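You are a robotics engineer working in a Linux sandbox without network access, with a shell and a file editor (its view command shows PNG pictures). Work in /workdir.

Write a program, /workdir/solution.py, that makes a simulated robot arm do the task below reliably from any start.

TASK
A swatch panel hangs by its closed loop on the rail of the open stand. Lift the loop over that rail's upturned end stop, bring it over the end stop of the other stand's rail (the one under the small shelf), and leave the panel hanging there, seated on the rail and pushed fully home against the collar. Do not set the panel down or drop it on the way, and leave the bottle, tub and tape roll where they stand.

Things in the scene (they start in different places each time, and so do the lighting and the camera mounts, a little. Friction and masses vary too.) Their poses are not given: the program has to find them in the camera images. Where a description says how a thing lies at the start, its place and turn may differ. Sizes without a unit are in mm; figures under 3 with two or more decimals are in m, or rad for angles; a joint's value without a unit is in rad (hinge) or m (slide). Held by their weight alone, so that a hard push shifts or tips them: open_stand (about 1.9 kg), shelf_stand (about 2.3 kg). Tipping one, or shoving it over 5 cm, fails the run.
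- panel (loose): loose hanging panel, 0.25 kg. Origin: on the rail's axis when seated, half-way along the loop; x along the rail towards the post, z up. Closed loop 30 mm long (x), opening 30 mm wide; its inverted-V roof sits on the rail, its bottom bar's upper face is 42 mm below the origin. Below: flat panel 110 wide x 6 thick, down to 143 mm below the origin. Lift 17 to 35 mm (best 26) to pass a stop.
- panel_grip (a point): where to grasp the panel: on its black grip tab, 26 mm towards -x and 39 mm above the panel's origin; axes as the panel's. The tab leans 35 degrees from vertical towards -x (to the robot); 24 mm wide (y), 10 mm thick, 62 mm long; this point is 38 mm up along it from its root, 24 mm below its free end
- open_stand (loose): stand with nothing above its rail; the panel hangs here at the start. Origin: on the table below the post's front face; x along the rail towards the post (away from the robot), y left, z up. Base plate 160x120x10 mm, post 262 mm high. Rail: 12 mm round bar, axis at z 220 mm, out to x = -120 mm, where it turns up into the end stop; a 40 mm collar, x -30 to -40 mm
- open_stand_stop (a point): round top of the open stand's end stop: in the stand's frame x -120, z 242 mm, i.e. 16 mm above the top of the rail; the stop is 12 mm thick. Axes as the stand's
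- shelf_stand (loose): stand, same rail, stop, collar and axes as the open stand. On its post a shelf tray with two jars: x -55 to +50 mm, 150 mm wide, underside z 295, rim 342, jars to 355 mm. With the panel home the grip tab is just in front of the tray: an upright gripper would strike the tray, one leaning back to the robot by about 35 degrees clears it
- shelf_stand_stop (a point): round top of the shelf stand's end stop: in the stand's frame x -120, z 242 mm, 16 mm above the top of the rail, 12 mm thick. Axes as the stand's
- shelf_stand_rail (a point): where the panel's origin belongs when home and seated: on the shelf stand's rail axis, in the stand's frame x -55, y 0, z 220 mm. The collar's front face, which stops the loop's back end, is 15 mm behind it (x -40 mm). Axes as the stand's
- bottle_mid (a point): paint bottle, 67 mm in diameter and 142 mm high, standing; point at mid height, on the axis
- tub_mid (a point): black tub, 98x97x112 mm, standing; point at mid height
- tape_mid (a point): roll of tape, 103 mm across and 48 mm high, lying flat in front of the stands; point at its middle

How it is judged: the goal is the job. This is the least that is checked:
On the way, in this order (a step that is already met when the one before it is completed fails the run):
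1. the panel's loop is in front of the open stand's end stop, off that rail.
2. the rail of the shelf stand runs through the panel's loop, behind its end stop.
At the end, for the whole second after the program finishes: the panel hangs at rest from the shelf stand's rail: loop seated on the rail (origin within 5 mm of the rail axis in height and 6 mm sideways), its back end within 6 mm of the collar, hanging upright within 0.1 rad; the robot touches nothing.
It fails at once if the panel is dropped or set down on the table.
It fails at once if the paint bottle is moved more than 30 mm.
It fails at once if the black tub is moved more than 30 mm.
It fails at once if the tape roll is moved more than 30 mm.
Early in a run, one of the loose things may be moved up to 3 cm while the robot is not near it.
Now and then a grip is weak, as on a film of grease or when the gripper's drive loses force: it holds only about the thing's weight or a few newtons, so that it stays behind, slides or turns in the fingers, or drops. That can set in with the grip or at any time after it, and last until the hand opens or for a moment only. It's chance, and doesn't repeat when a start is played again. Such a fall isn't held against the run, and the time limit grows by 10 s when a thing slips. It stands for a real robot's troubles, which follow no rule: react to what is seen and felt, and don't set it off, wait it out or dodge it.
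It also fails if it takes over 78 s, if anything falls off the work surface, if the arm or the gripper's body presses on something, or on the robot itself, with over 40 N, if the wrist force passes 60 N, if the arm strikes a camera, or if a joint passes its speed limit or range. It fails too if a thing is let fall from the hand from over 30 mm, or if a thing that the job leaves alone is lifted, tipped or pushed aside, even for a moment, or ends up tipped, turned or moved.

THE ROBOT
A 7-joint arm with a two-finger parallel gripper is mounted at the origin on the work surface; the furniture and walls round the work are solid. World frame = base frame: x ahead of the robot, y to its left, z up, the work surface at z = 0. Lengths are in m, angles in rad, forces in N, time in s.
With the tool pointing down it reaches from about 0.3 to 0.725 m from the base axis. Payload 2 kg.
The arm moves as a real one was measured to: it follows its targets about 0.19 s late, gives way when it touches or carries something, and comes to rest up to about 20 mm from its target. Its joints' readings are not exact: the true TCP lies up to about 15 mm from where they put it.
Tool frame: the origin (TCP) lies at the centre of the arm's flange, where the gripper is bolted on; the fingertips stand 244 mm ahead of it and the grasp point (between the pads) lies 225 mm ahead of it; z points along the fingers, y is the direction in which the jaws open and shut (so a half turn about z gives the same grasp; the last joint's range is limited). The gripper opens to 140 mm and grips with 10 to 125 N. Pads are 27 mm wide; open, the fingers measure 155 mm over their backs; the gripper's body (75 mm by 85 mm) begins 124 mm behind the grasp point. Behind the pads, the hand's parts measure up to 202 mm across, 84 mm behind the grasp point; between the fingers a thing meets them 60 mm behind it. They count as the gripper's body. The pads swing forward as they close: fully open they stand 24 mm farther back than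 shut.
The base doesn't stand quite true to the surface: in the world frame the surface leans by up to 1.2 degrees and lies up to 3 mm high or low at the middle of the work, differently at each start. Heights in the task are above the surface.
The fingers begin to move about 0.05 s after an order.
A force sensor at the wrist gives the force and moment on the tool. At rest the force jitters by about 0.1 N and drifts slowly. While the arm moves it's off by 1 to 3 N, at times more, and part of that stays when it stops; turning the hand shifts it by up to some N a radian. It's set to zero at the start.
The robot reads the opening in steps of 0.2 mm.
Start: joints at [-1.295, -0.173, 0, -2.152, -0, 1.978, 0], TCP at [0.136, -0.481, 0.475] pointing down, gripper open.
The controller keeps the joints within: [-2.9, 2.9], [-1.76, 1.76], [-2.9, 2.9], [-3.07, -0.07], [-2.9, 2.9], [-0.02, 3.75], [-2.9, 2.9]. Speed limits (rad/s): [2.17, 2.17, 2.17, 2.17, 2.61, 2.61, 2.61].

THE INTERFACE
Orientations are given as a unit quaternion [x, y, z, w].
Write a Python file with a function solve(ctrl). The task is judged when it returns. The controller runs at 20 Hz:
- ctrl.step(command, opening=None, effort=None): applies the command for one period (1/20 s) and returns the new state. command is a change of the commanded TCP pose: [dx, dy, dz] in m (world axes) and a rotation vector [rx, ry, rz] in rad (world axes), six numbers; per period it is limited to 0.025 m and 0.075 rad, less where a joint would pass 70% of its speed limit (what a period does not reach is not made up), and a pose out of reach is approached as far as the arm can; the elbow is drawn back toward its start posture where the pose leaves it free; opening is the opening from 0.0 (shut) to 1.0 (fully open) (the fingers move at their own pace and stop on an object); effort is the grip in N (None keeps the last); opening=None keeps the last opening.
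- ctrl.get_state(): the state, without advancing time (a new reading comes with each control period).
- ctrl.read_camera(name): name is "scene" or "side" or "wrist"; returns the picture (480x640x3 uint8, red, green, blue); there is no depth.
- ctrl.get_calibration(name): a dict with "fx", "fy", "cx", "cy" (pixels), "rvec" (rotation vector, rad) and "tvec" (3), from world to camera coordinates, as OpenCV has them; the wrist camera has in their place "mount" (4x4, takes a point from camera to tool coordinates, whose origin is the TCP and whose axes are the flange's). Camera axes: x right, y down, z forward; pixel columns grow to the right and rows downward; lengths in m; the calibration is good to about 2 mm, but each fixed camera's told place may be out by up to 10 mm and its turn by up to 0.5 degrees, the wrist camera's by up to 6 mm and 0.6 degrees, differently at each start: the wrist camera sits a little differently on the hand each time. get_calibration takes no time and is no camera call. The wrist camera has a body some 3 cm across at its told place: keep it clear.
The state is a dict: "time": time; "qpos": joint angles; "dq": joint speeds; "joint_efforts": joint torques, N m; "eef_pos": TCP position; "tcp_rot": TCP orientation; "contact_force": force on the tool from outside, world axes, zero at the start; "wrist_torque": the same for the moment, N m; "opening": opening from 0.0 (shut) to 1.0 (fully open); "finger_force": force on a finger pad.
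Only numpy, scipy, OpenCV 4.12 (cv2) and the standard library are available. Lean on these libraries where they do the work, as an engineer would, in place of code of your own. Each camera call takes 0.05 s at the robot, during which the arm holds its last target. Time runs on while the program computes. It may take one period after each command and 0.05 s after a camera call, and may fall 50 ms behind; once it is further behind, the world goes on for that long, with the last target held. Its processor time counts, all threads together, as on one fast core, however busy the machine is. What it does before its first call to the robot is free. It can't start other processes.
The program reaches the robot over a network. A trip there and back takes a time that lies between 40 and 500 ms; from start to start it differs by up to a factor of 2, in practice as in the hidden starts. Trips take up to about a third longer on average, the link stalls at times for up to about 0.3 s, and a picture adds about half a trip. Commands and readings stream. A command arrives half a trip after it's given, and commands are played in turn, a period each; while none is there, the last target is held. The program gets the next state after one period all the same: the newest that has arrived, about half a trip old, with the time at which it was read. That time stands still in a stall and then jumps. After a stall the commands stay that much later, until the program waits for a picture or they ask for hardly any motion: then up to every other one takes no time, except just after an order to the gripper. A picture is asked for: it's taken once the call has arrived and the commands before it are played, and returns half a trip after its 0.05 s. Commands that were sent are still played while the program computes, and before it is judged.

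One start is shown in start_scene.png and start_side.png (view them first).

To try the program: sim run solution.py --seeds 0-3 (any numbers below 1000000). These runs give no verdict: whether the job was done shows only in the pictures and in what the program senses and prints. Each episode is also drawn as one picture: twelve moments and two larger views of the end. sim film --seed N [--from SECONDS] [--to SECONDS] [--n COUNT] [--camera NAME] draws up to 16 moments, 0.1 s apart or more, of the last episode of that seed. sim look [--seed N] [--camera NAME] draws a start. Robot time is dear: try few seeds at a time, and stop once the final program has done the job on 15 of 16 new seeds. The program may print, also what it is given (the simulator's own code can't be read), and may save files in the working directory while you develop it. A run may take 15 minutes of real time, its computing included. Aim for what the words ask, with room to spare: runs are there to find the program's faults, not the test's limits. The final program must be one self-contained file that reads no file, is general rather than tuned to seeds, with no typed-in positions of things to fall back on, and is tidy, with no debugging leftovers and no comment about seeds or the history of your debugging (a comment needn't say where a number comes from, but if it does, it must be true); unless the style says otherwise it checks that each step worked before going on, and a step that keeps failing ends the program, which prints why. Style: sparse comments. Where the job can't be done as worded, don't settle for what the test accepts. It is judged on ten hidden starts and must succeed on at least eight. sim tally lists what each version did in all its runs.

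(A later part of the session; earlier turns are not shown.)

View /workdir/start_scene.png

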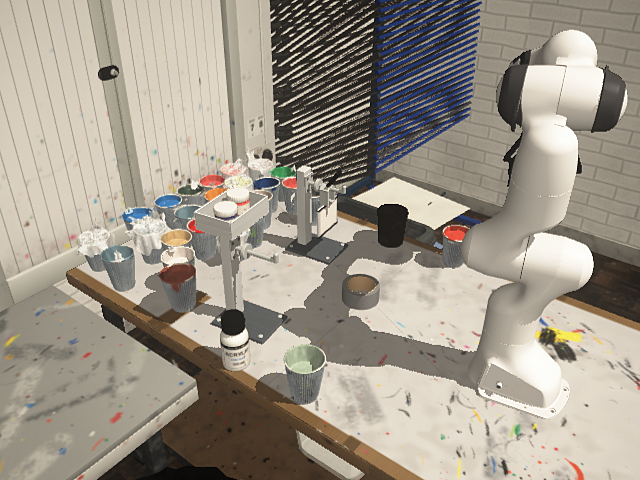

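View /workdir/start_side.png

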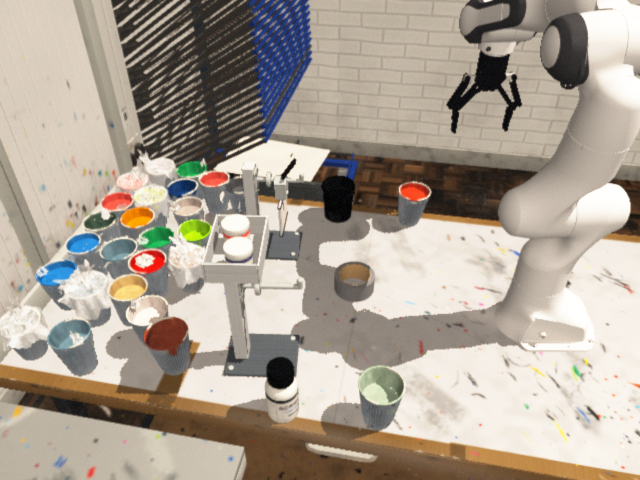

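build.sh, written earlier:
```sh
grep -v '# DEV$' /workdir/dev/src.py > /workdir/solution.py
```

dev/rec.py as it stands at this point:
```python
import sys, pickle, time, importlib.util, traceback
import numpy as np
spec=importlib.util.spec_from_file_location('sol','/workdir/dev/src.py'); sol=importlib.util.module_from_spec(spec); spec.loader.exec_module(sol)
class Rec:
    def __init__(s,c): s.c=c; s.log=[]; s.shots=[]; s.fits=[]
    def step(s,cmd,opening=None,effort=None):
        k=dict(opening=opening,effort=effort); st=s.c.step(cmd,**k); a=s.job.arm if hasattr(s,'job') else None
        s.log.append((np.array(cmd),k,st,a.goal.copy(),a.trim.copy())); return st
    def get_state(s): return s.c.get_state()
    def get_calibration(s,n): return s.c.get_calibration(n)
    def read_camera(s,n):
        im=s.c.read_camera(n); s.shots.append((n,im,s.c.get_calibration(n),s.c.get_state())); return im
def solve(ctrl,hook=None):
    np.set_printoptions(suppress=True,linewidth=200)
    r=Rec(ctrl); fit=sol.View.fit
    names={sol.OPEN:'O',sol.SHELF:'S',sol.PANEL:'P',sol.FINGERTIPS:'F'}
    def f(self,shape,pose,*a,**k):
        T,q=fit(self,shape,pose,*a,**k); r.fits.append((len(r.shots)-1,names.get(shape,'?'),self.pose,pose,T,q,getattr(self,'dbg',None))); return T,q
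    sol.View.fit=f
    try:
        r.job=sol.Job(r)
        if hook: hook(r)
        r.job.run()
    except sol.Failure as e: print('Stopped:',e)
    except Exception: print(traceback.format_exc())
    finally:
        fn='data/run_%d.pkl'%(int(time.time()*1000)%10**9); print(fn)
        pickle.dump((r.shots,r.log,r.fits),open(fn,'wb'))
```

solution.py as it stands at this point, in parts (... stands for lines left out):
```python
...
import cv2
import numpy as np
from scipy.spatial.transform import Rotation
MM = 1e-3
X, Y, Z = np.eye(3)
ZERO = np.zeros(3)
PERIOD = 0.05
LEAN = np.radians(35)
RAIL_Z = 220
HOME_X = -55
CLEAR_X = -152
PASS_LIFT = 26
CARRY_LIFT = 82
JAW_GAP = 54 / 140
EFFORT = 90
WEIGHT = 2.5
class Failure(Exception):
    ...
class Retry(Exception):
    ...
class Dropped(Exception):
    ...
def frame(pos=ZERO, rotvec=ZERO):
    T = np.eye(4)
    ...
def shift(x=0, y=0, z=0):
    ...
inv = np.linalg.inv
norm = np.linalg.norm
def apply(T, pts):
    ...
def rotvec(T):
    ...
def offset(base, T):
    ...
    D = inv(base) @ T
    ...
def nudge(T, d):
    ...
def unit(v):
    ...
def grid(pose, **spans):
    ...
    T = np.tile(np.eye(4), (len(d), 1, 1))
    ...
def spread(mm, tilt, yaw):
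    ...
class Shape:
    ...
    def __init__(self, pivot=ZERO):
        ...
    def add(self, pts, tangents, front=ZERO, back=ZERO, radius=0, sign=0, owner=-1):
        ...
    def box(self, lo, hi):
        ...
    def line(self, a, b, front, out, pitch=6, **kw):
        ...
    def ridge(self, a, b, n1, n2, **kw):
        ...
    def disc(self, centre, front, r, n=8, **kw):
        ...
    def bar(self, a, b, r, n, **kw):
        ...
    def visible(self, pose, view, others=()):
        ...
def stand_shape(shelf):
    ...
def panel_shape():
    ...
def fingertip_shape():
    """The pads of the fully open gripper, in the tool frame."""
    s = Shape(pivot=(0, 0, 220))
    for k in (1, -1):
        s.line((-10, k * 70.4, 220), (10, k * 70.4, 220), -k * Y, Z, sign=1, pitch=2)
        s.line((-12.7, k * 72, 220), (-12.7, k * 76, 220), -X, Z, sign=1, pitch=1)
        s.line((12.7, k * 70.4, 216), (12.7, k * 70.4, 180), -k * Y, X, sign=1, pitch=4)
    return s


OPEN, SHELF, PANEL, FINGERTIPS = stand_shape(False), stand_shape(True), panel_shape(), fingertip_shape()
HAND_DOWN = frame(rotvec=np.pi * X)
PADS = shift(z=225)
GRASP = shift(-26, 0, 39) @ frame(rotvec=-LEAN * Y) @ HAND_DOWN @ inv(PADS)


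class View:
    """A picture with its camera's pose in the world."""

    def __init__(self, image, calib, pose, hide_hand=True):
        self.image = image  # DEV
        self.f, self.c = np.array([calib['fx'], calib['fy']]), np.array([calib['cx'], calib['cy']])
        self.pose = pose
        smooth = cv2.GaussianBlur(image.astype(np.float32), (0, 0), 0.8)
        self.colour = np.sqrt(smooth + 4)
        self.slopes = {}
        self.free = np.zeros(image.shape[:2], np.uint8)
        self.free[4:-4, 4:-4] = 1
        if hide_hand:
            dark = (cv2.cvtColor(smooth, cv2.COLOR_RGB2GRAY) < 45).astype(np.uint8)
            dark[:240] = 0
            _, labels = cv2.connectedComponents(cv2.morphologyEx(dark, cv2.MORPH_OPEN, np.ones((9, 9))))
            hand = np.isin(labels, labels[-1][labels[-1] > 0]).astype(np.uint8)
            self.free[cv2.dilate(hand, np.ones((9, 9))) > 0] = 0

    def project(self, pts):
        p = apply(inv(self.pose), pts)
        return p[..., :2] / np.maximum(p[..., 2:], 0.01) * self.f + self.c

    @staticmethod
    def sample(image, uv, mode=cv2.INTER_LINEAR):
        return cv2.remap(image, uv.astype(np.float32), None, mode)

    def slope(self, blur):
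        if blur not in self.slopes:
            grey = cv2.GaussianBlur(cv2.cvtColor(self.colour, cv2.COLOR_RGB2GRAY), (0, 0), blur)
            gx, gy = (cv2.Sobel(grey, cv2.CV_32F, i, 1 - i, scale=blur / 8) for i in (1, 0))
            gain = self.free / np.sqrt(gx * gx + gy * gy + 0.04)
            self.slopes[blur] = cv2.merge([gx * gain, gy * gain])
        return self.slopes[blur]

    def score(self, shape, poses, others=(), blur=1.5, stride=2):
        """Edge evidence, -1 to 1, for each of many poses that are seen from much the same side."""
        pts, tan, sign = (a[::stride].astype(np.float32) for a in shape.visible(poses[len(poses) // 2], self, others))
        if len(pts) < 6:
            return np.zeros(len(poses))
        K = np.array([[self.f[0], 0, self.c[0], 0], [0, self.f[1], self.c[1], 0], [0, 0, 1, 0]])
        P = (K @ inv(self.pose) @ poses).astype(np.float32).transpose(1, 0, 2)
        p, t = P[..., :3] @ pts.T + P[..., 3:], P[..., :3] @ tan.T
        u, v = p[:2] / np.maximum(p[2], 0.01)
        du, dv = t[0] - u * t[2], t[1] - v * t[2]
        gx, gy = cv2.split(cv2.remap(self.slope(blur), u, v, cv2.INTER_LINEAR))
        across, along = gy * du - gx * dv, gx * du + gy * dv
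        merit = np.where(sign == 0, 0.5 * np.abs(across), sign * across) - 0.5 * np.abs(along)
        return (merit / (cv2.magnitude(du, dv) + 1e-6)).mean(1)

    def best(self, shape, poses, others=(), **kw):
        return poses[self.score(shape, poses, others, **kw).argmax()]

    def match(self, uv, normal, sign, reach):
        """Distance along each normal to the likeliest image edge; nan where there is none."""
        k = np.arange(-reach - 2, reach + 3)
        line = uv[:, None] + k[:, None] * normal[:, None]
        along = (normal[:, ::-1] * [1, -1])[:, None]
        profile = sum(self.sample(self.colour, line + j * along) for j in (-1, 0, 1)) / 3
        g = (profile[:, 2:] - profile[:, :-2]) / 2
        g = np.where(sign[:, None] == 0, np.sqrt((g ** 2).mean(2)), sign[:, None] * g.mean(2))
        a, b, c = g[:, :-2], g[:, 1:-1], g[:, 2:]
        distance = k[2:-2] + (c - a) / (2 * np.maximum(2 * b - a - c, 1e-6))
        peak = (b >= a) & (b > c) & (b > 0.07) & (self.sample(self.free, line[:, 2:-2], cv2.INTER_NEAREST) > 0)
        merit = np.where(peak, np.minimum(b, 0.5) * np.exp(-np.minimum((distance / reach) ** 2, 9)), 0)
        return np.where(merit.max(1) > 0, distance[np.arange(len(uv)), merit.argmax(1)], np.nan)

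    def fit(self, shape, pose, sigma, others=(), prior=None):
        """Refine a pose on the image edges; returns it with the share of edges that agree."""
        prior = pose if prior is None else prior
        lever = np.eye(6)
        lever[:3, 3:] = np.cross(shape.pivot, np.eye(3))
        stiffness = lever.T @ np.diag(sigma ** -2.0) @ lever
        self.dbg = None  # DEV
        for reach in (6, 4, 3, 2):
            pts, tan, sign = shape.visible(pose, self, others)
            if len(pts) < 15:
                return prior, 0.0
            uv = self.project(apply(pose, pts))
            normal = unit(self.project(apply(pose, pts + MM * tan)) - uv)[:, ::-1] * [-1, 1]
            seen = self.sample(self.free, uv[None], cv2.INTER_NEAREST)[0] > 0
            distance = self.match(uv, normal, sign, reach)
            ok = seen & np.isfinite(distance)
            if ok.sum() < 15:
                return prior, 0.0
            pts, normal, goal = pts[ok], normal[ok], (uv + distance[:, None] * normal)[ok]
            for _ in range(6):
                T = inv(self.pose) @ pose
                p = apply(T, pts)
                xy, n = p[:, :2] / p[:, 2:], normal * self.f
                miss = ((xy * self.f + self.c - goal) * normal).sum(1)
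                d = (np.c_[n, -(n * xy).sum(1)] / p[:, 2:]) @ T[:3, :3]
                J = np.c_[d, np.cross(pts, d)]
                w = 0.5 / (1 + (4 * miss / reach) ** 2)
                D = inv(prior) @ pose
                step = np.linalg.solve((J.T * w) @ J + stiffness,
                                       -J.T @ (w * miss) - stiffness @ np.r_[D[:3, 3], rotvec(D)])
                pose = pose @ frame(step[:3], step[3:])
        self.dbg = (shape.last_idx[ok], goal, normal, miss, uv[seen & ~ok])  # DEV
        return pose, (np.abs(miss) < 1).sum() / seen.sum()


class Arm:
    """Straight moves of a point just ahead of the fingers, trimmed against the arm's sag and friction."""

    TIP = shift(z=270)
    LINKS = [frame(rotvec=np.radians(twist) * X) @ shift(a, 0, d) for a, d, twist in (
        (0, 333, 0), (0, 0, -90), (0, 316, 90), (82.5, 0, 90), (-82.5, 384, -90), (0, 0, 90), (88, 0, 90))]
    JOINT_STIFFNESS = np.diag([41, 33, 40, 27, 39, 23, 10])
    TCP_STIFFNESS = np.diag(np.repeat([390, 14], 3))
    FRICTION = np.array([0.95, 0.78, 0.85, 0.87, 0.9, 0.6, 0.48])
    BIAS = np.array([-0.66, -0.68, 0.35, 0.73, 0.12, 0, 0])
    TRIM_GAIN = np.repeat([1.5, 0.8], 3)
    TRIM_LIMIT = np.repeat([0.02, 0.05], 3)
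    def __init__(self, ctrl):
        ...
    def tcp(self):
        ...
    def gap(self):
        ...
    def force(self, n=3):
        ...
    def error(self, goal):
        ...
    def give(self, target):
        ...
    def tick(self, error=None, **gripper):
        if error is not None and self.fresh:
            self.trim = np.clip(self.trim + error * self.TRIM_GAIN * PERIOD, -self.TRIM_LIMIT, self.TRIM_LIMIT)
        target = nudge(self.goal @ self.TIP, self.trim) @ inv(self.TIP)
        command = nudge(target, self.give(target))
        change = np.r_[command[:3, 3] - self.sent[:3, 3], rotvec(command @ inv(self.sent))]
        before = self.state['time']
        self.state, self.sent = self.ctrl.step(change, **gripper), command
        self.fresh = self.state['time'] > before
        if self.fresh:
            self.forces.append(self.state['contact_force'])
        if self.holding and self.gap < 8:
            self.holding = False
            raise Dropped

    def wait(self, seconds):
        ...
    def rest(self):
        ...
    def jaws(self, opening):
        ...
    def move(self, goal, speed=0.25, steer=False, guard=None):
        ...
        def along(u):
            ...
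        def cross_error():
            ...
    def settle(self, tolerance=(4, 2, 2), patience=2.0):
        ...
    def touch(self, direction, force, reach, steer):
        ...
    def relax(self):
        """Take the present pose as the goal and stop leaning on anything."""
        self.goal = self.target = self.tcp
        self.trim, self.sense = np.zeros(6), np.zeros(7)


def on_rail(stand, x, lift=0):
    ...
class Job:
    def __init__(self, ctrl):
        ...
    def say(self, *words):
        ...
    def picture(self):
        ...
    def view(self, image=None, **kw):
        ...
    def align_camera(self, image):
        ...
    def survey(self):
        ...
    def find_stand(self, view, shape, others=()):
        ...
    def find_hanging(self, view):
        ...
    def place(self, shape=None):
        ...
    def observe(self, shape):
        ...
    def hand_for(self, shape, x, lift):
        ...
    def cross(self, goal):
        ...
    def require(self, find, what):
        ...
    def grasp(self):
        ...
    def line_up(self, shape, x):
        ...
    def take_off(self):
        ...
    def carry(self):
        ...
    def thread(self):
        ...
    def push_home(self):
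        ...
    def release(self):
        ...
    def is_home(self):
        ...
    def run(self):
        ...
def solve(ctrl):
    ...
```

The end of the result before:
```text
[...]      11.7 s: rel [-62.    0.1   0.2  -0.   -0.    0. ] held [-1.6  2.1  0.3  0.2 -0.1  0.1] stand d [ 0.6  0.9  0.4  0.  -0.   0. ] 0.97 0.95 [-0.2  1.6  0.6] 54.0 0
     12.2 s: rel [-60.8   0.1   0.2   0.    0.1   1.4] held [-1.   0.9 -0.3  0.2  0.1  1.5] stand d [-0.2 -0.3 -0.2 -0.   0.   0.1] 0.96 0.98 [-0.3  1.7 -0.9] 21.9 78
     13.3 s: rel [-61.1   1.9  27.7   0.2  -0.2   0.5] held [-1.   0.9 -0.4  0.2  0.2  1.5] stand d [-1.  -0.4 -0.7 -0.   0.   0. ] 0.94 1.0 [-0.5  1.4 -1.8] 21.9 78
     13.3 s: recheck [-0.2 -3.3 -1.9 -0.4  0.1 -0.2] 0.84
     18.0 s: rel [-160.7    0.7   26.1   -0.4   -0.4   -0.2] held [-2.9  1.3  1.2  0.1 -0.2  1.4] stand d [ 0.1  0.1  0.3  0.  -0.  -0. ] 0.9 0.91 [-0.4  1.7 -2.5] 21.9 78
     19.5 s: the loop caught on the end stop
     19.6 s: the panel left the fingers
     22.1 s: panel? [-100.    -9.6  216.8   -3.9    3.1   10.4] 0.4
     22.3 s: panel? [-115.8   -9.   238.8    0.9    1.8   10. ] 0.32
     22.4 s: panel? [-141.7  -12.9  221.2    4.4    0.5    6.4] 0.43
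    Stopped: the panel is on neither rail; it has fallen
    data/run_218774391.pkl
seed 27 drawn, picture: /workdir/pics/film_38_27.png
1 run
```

```bash
cd /workdir; python3 dev/plot.py data/run_218721386.pkl 30 38; sim film --seed 26 --from 32.8 --to 36 --n 16 --camera wrist; python3 - <<'E'
import pickle,numpy as np
np.set_printoptions(precision=3,suppress=True,linewidth=200)
shots,log,fits=pickle.load(open('data/run_218721386.pkl','rb'))
for l in log:
    if 32.5<l[2]['time']<36: print('%.2f'%l[2]['time'],l[2]['eef_pos']*1e3,l[2]['qpos'],l[2]['contact_force'],l[2]['opening'])
E
```

View /workdir/pics/t2.png

```text
picture: /workdir/pics/part_0_26.png
32.54 [ 474.029 -103.363  453.819] [-0.122 -0.265 -0.084 -2.494  0.058  2.853 -0.131] [-0.24   0.135 -1.687] 0.15634285714285714
32.58 [ 474.444 -103.436  453.841] [-0.122 -0.263 -0.084 -2.493  0.058  2.853 -0.131] [-0.091  0.521 -1.792] 0.15634285714285714
32.64 [ 475.019 -103.572  453.842] [-0.122 -0.262 -0.084 -2.491  0.058  2.853 -0.131] [-0.214  0.532 -2.003] 0.15634285714285714
32.69 [ 475.516 -103.677  453.879] [-0.122 -0.26  -0.084 -2.489  0.058  2.853 -0.131] [-2.088  0.82  -1.186] 0.15634285714285714
32.90 [ 475.982 -103.741  452.957] [-0.122 -0.257 -0.084 -2.489  0.058  2.853 -0.131] [-2.586  0.914 -1.344] 0.15634285714285714
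32.96 [ 476.049 -103.744  452.783] [-0.122 -0.257 -0.084 -2.489  0.058  2.853 -0.131] [-2.413  0.596 -1.233] 0.15634285714285714
33.01 [ 476.09  -103.754  452.7  ] [-0.122 -0.257 -0.084 -2.488  0.058  2.853 -0.131] [-2.371  0.66  -1.407] 0.15634285714285714
33.06 [ 475.95  -103.838  452.643] [-0.122 -0.257 -0.084 -2.489  0.058  2.853 -0.131] [ 1.128  0.526 -1.188] 0.15634285714285714
33.11 [ 474.972 -104.09   452.518] [-0.123 -0.26  -0.084 -2.492  0.058  2.853 -0.131] [ 0.548  0.321 -2.045] 0.15634285714285714
33.16 [ 473.448 -104.485  452.524] [-0.124 -0.264 -0.084 -2.496  0.058  2.853 -0.131] [ 0.619  0.569 -2.228] 0.15634285714285714
33.21 [ 471.855 -104.83   452.698] [-0.126 -0.269 -0.084 -2.5    0.058  2.853 -0.131] [ 0.328  0.189 -2.09 ] 0.15634285714285714
33.26 [ 470.429 -105.001  452.902] [-0.127 -0.273 -0.084 -2.504  0.059  2.853 -0.131] [ 0.652 -0.466 -1.679] 0.15634285714285714
33.31 [ 469.24  -104.934  452.817] [-0.127 -0.277 -0.084 -2.508  0.059  2.854 -0.131] [ 0.537 -0.02  -1.822] 0.15634285714285714
33.35 [ 468.426 -104.839  452.407] [-0.127 -0.279 -0.084 -2.511  0.061  2.855 -0.131] [ 0.829  0.328 -1.823] 0.15634285714285714
33.41 [ 467.54  -104.749  451.428] [-0.127 -0.28  -0.084 -2.515  0.063  2.858 -0.134] [ 0.293  0.329 -2.55 ] 0.15634285714285714
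33.46 [ 467.029 -104.703  450.438] [-0.127 -0.28  -0.084 -2.518  0.064  2.861 -0.135] [-0.207  0.994 -1.155] 0.15634285714285714
33.50 [ 466.795 -104.595  450.134] [-0.127 -0.28  -0.084 -2.52   0.064  2.864 -0.136] [ 0.366  1.081 -1.057] 0.15634285714285714
33.56 [ 466.637 -104.514  449.877] [-0.127 -0.28  -0.083 -2.521  0.064  2.866 -0.137] [ 0.334  1.168 -0.979] 0.15634285714285714
33.61 [ 466.549 -104.457  449.735] [-0.127 -0.28  -0.083 -2.522  0.064  2.868 -0.137] [ 0.407  1.192 -0.916] 0.15634285714285714
33.66 [ 466.466 -104.411  449.603] [-0.127 -0.28  -0.083 -2.522  0.064  2.869 -0.137] [ 0.45   1.042 -0.691] 0.15634285714285714
33.71 [ 466.389 -104.342  449.47 ] [-0.127 -0.28  -0.083 -2.523  0.064  2.871 -0.137] [ 0.554  0.997 -0.508] 0.15634285714285714
33.76 [ 466.302 -104.299  449.337] [-0.127 -0.28  -0.083 -2.524  0.064  2.872 -0.137] [ 0.418  0.775 -0.294] 0.15634285714285714
33.81 [ 466.216 -104.226  449.183] [-0.127 -0.28  -0.083 -2.524  0.064  2.874 -0.137] [ 0.419  0.9   -0.313] 0.15634285714285714
33.85 [ 466.141 -104.18   449.074] [-0.127 -0.28  -0.083 -2.525  0.064  2.875 -0.137] [ 0.244  1.054 -0.087] 0.15634285714285714
33.90 [ 466.052 -104.133  448.919] [-0.127 -0.28  -0.083 -2.526  0.065  2.876 -0.137] [0.479 0.901 0.051] 0.15634285714285714
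33.96 [ 465.933 -104.115  448.73 ] [-0.127 -0.28  -0.083 -2.527  0.066  2.878 -0.138] [ 0.336  1.211 -0.008] 0.15634285714285714
34.01 [ 465.829 -104.119  448.581] [-0.127 -0.28  -0.082 -2.527  0.067  2.88  -0.139] [0.44  1.234 0.208] 0.15634285714285714
34.06 [ 465.721 -104.111  448.422] [-0.127 -0.28  -0.082 -2.528  0.069  2.881 -0.14 ] [0.354 1.092 0.358] 0.15634285714285714
34.11 [ 465.627 -104.076  448.273] [-0.127 -0.28  -0.082 -2.529  0.069  2.883 -0.141] [0.285 1.244 0.444] 0.15634285714285714
34.16 [ 465.389 -103.963  448.135] [-0.127 -0.281 -0.082 -2.53   0.069  2.883 -0.141] [2.035 1.245 1.026] 0.15634285714285714
34.21 [ 464.518 -103.753  448.06 ] [-0.127 -0.283 -0.082 -2.532  0.069  2.883 -0.141] [1.579 1.474 0.307] 0.15634285714285714
34.26 [ 463.259 -103.485  447.976] [-0.127 -0.287 -0.082 -2.536  0.069  2.883 -0.141] [1.086 1.12  0.344] 0.15634285714285714
34.31 [ 461.944 -103.216  447.827] [-0.127 -0.291 -0.082 -2.54   0.069  2.883 -0.141] [ 0.732  1.111 -0.852] 0.17262857142857144
34.35 [ 460.839 -103.256  447.442] [-0.128 -0.294 -0.082 -2.544  0.069  2.883 -0.141] [0.471 0.313 0.198] 0.24102857142857143
34.41 [ 459.484 -103.726  447.022] [-0.129 -0.297 -0.082 -2.548  0.069  2.883 -0.141] [0.354 0.519 0.043] 0.3452571428571429
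34.45 [ 458.743 -104.125  446.841] [-0.13  -0.299 -0.082 -2.55   0.069  2.883 -0.141] [0.135 0.115 0.354] 0.3827142857142857
34.51 [ 458.023 -104.606  446.711] [-0.132 -0.301 -0.082 -2.552  0.069  2.883 -0.141] [ 0.359  0.141 -0.088] 0.3859714285714285
34.56 [ 457.664 -104.872  446.681] [-0.132 -0.302 -0.082 -2.553  0.069  2.883 -0.141] [ 0.538  0.039 -0.008] 0.3859714285714285
34.61 [ 457.494 -104.962  446.683] [-0.133 -0.302 -0.082 -2.553  0.069  2.883 -0.141] [0.201 0.025 0.37 ] 0.3859714285714285
34.66 [ 457.446 -104.959  446.698] [-0.133 -0.302 -0.082 -2.553  0.069  2.883 -0.141] [0.45  0.172 0.141] 0.3859714285714285
34.71 [ 457.443 -104.955  446.691] [-0.133 -0.302 -0.082 -2.553  0.069  2.883 -0.141] [0.39  0.042 0.296] 0.3859714285714285
34.76 [ 457.41  -104.963  446.739] [-0.133 -0.302 -0.082 -2.553  0.069  2.882 -0.141] [0.866 0.352 0.508] 0.3859714285714285
34.81 [ 457.111 -104.916  446.966] [-0.134 -0.304 -0.081 -2.553  0.069  2.879 -0.141] [ 0.882 -0.079 -0.446] 0.3859714285714285
34.86 [ 456.563 -104.782  447.761] [-0.139 -0.307 -0.076 -2.553  0.069  2.873 -0.141] [ 0.64  -0.009 -0.324] 0.3859714285714285
34.90 [ 455.902 -104.599  448.968] [-0.144 -0.311 -0.072 -2.553  0.069  2.868 -0.141] [ 0.757  0.302 -0.484] 0.3859714285714285
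34.96 [ 454.597 -104.243  451.573] [-0.15  -0.32  -0.066 -2.554  0.069  2.858 -0.141] [ 0.907  0.251 -0.936] 0.3859714285714285
35.01 [ 452.976 -103.856  454.611] [-0.153 -0.329 -0.062 -2.554  0.069  2.847 -0.141] [ 0.672 -0.019 -0.952] 0.3859714285714285
35.06 [ 450.904 -103.406  458.391] [-0.156 -0.342 -0.06  -2.555  0.069  2.835 -0.141] [ 0.619 -0.061 -0.825] 0.3859714285714285
35.11 [ 448.486 -102.921  462.887] [-0.159 -0.356 -0.057 -2.555  0.069  2.821 -0.141] [ 0.787 -0.547 -0.317] 0.3859714285714285
35.16 [ 445.785 -102.403  467.989] [-0.161 -0.372 -0.056 -2.556  0.069  2.805 -0.141] [ 0.531  0.439 -0.504] 0.3859714285714285
35.20 [ 443.376 -101.954  472.524] [-0.163 -0.386 -0.054 -2.556  0.069  2.792 -0.141] [ 0.463  0.028 -0.732] 0.3859714285714285
35.26 [ 439.861 -101.305  478.986] [-0.165 -0.406 -0.052 -2.556  0.069  2.773 -0.141] [-0.655  0.082 -0.275] 0.3859714285714285
35.31 [ 436.831 -100.749  484.339] [-0.167 -0.423 -0.051 -2.556  0.069  2.758 -0.141] [ 0.083 -0.114  0.178] 0.3859714285714285
35.36 [ 433.935 -100.194  489.183] [-0.168 -0.439 -0.05  -2.557  0.069  2.745 -0.141] [ 0.005  0.527 -0.037] 0.3859714285714285
35.40 [431.787 -99.768 492.72 ] [-0.17  -0.45  -0.049 -2.558  0.069  2.736 -0.141] [0.01  0.399 0.217] 0.3859714285714285
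35.46 [429.492 -99.299 496.755] [-0.17  -0.462 -0.048 -2.558  0.069  2.726 -0.141] [-0.074  0.093  1.157] 0.3859714285714285
35.51 [428.272 -99.028 499.018] [-0.17  -0.469 -0.048 -2.558  0.069  2.721 -0.141] [-0.314  0.146  1.302] 0.3859714285714285
35.56 [427.714 -98.9   500.105] [-0.17  -0.472 -0.048 -2.558  0.069  2.719 -0.141] [-0.181  0.091  0.878] 0.3859714285714285
35.61 [427.645 -98.894 500.242] [-0.17  -0.472 -0.048 -2.558  0.069  2.719 -0.141] [ 0.727 -0.175 -0.031] 0.3859714285714285
35.66 [427.638 -98.875 500.123] [-0.17  -0.472 -0.048 -2.558  0.069  2.718 -0.141] [0.418 0.042 0.268] 0.3859714285714285
35.71 [427.624 -98.877 500.086] [-0.17  -0.472 -0.048 -2.558  0.069  2.718 -0.141] [0.363 0.122 0.187] 0.3859714285714285
35.76 [427.619 -98.874 500.066] [-0.17  -0.472 -0.048 -2.558  0.069  2.718 -0.141] [0.453 0.1   0.153] 0.3859714285714285
35.81 [427.619 -98.864 500.054] [-0.17  -0.472 -0.048 -2.558  0.069  2.717 -0.141] [ 0.294 -0.001  0.044] 0.3859714285714285
35.86 [427.614 -98.872 500.038] [-0.17  -0.472 -0.048 -2.558  0.069  2.717 -0.141] [0.532 0.128 0.007] 0.3859714285714285
35.90 [427.616 -98.862 500.036] [-0.17  -0.472 -0.048 -2.558  0.069  2.717 -0.141] [0.346 0.106 0.01 ] 0.3859714285714285
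35.96 [427.614 -98.863 500.034] [-0.17  -0.472 -0.048 -2.558  0.069  2.717 -0.141] [ 0.48   0.049 -0.003] 0.3859714285714285
```

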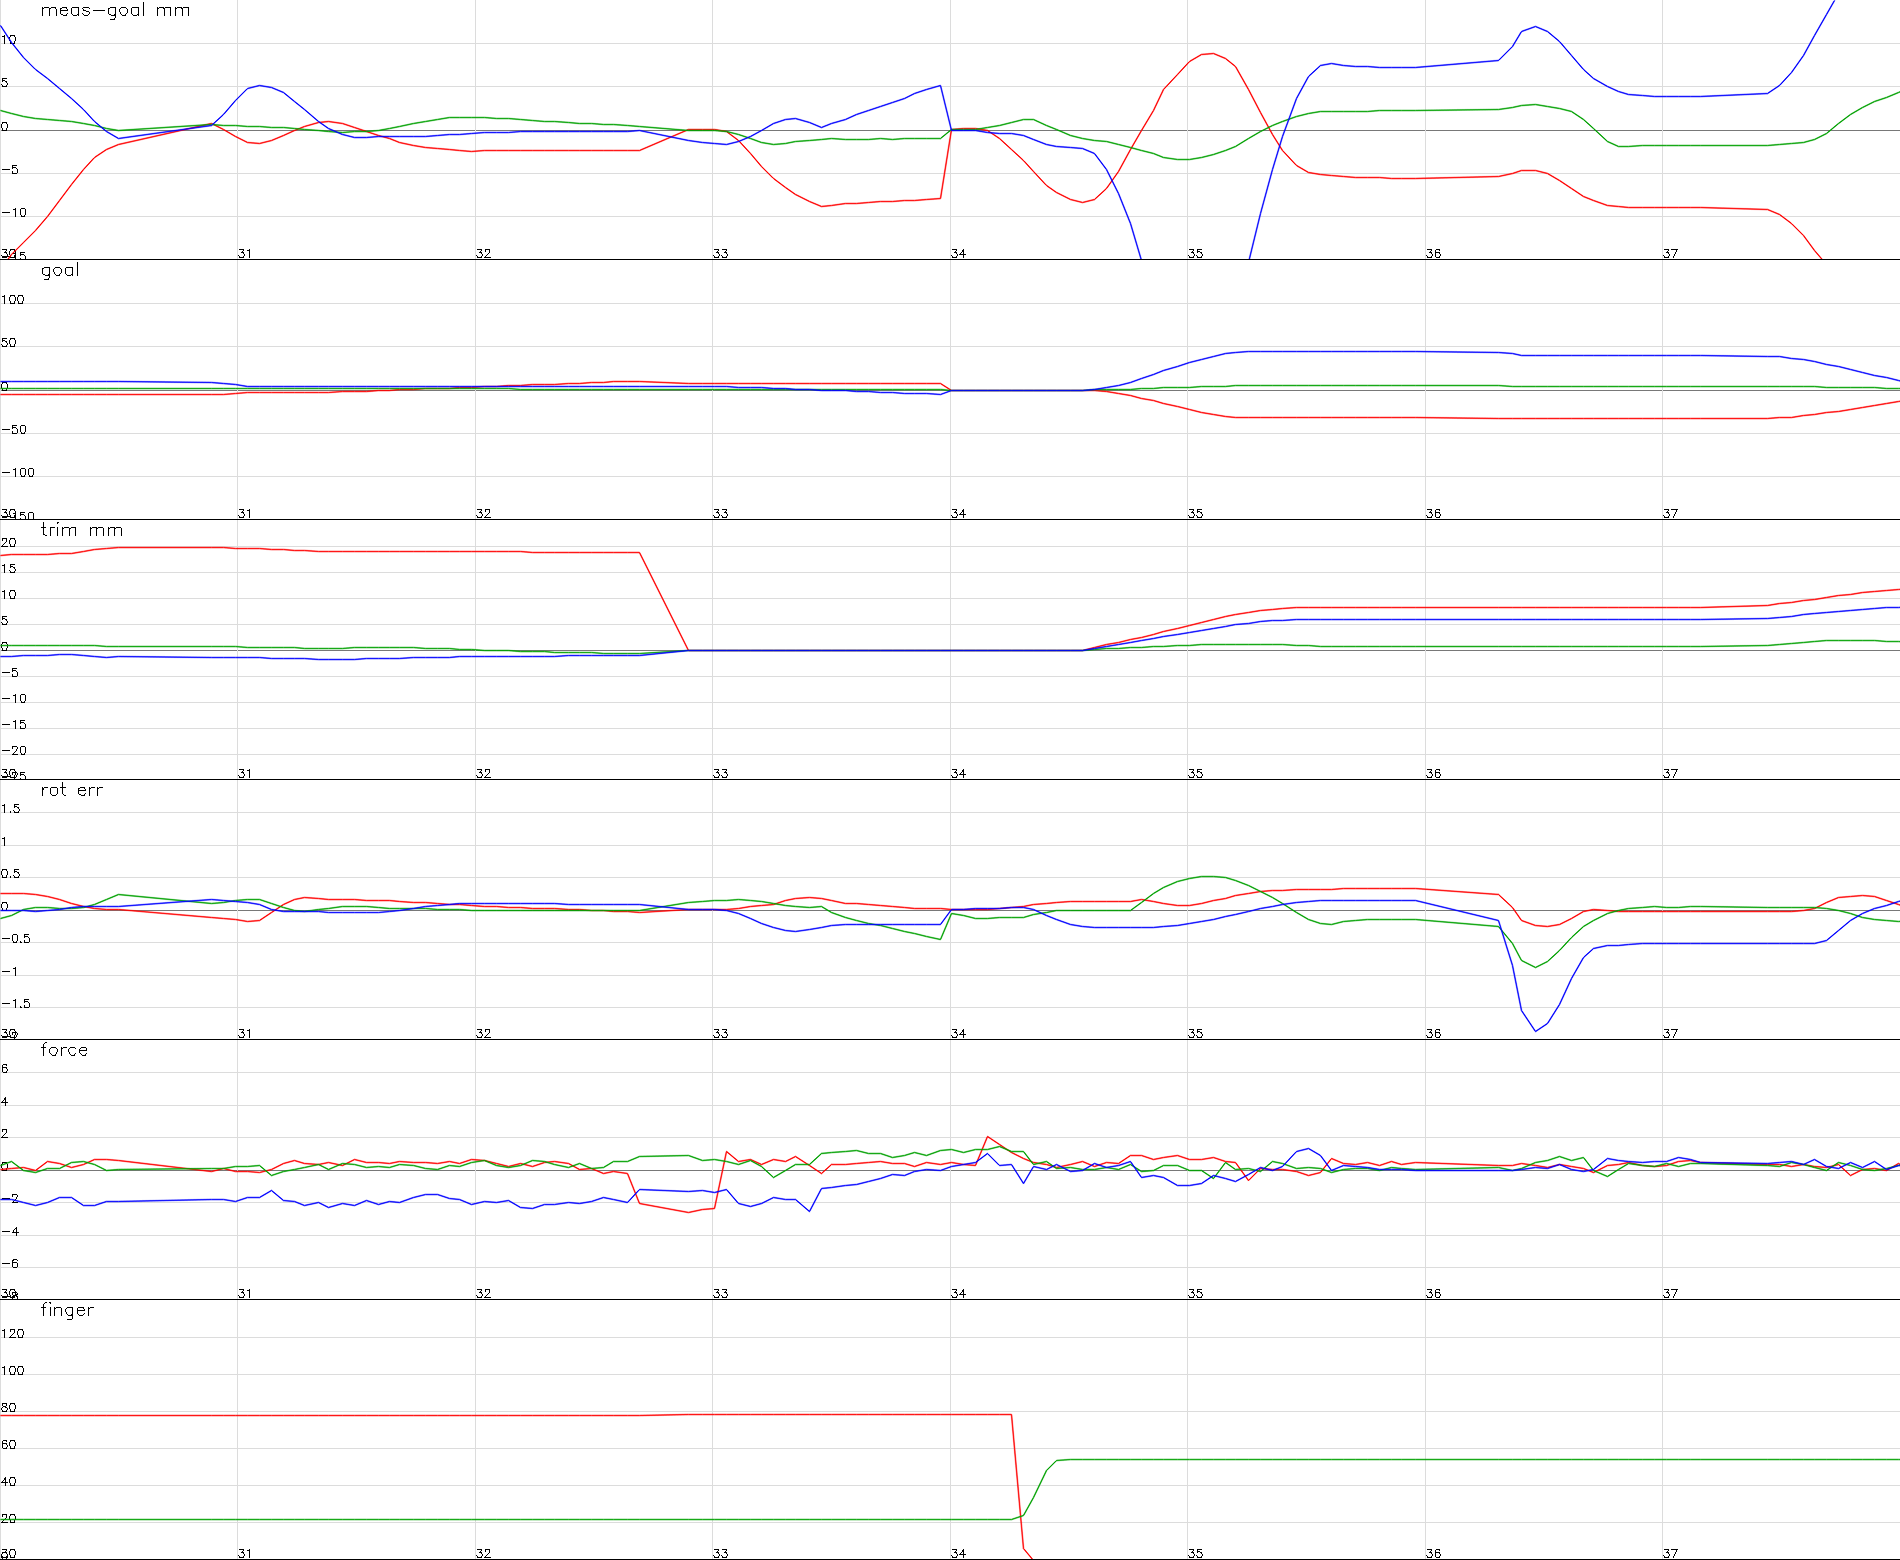

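```bash
cd /workdir; python3 - <<'E'
s=open('dev/src.py').read()
def rep(a,b):
    global s
    assert s.count(a)==1,(a,s.count(a))
    s=s.replace(a,b)
a=s.index('    def give('); b=s.index('        self.fresh = self.state')
s=s[:a]+'''    def jacobian(self):
        T, axes = np.eye(4), []
        for link, q in zip(self.LINKS, self.state['qpos']):
            T = T @ link @ frame(rotvec=q * Z)
            axes.append((T[:3, 2], T[:3, 3]))
        axis, origin = np.array(axes).transpose(1, 0, 2)
        return np.c_[np.cross(axis, self.state['eef_pos'] - origin), axis].T

    def trimmed_goal(self):
        return nudge(self.goal @ self.TIP, self.trim) @ inv(self.TIP)

    def give(self, J, motion):
        """How far the arm will fall short of a moving target through joint friction and its load."""
        drift = self.state['dq'] * PERIOD
        turn = drift + np.linalg.pinv(J) @ (motion - J @ drift)
        self.sense = np.clip(self.sense + turn / 0.0015, -1, 1)
        weight = J.T @ np.r_[self.load * Z, np.cross(0.33 * self.tcp[:3, 2], self.load * Z)]
        stiffness = self.JOINT_STIFFNESS + J.T @ self.TCP_STIFFNESS @ J
        return J @ np.linalg.solve(stiffness, self.FRICTION * self.sense + self.BIAS + weight)

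    def tick(self, error=None, opening=None):
        if error is not None and self.fresh:
            self.trim = np.clip(self.trim + error * self.TRIM_GAIN * PERIOD, -self.TRIM_LIMIT, self.TRIM_LIMIT)
        J, target = self.jacobian(), self.trimmed_goal()
        change = between(self.sent, nudge(target, self.give(J, between(self.target, target))))
        # Stay inside the controller's limits per period, or its target and self.sent would part.
        change /= max(1, norm(change[:3]) / 0.022, norm(change[3:]) / 0.06, np.abs(np.linalg.pinv(J) @ change).max() / 0.055)
        before = self.state['time']
        self.state = self.ctrl.step(change, opening, FULL_EFFORT if self.weak else EFFORT)
        self.target, self.sent = target, nudge(self.sent, change)
'''+s[b:]
rep('''        self.goal = self.target = self.tcp
        self.trim, self.sense = np.zeros(6), np.zeros(7)
''','''        self.goal = self.tcp
        self.target, self.sense = self.trimmed_goal(), np.zeros(7)
''')
rep("np.repeat([0.02, 0.05], 3)","np.repeat([0.03, 0.05], 3)")
open('dev/src.py','w').write(s)
E
sh dev/build.sh; sim film --seed 27 --from 18.8 --to 20.3 --n 12 --camera side; sim film --seed 24 --from 14.8 --to 17 --n 12 --camera wrist
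```

View /workdir/pics/film_38_27.png

```text
picture: /workdir/pics/part_1_27.png
picture: /workdir/pics/part_2_24.png
```

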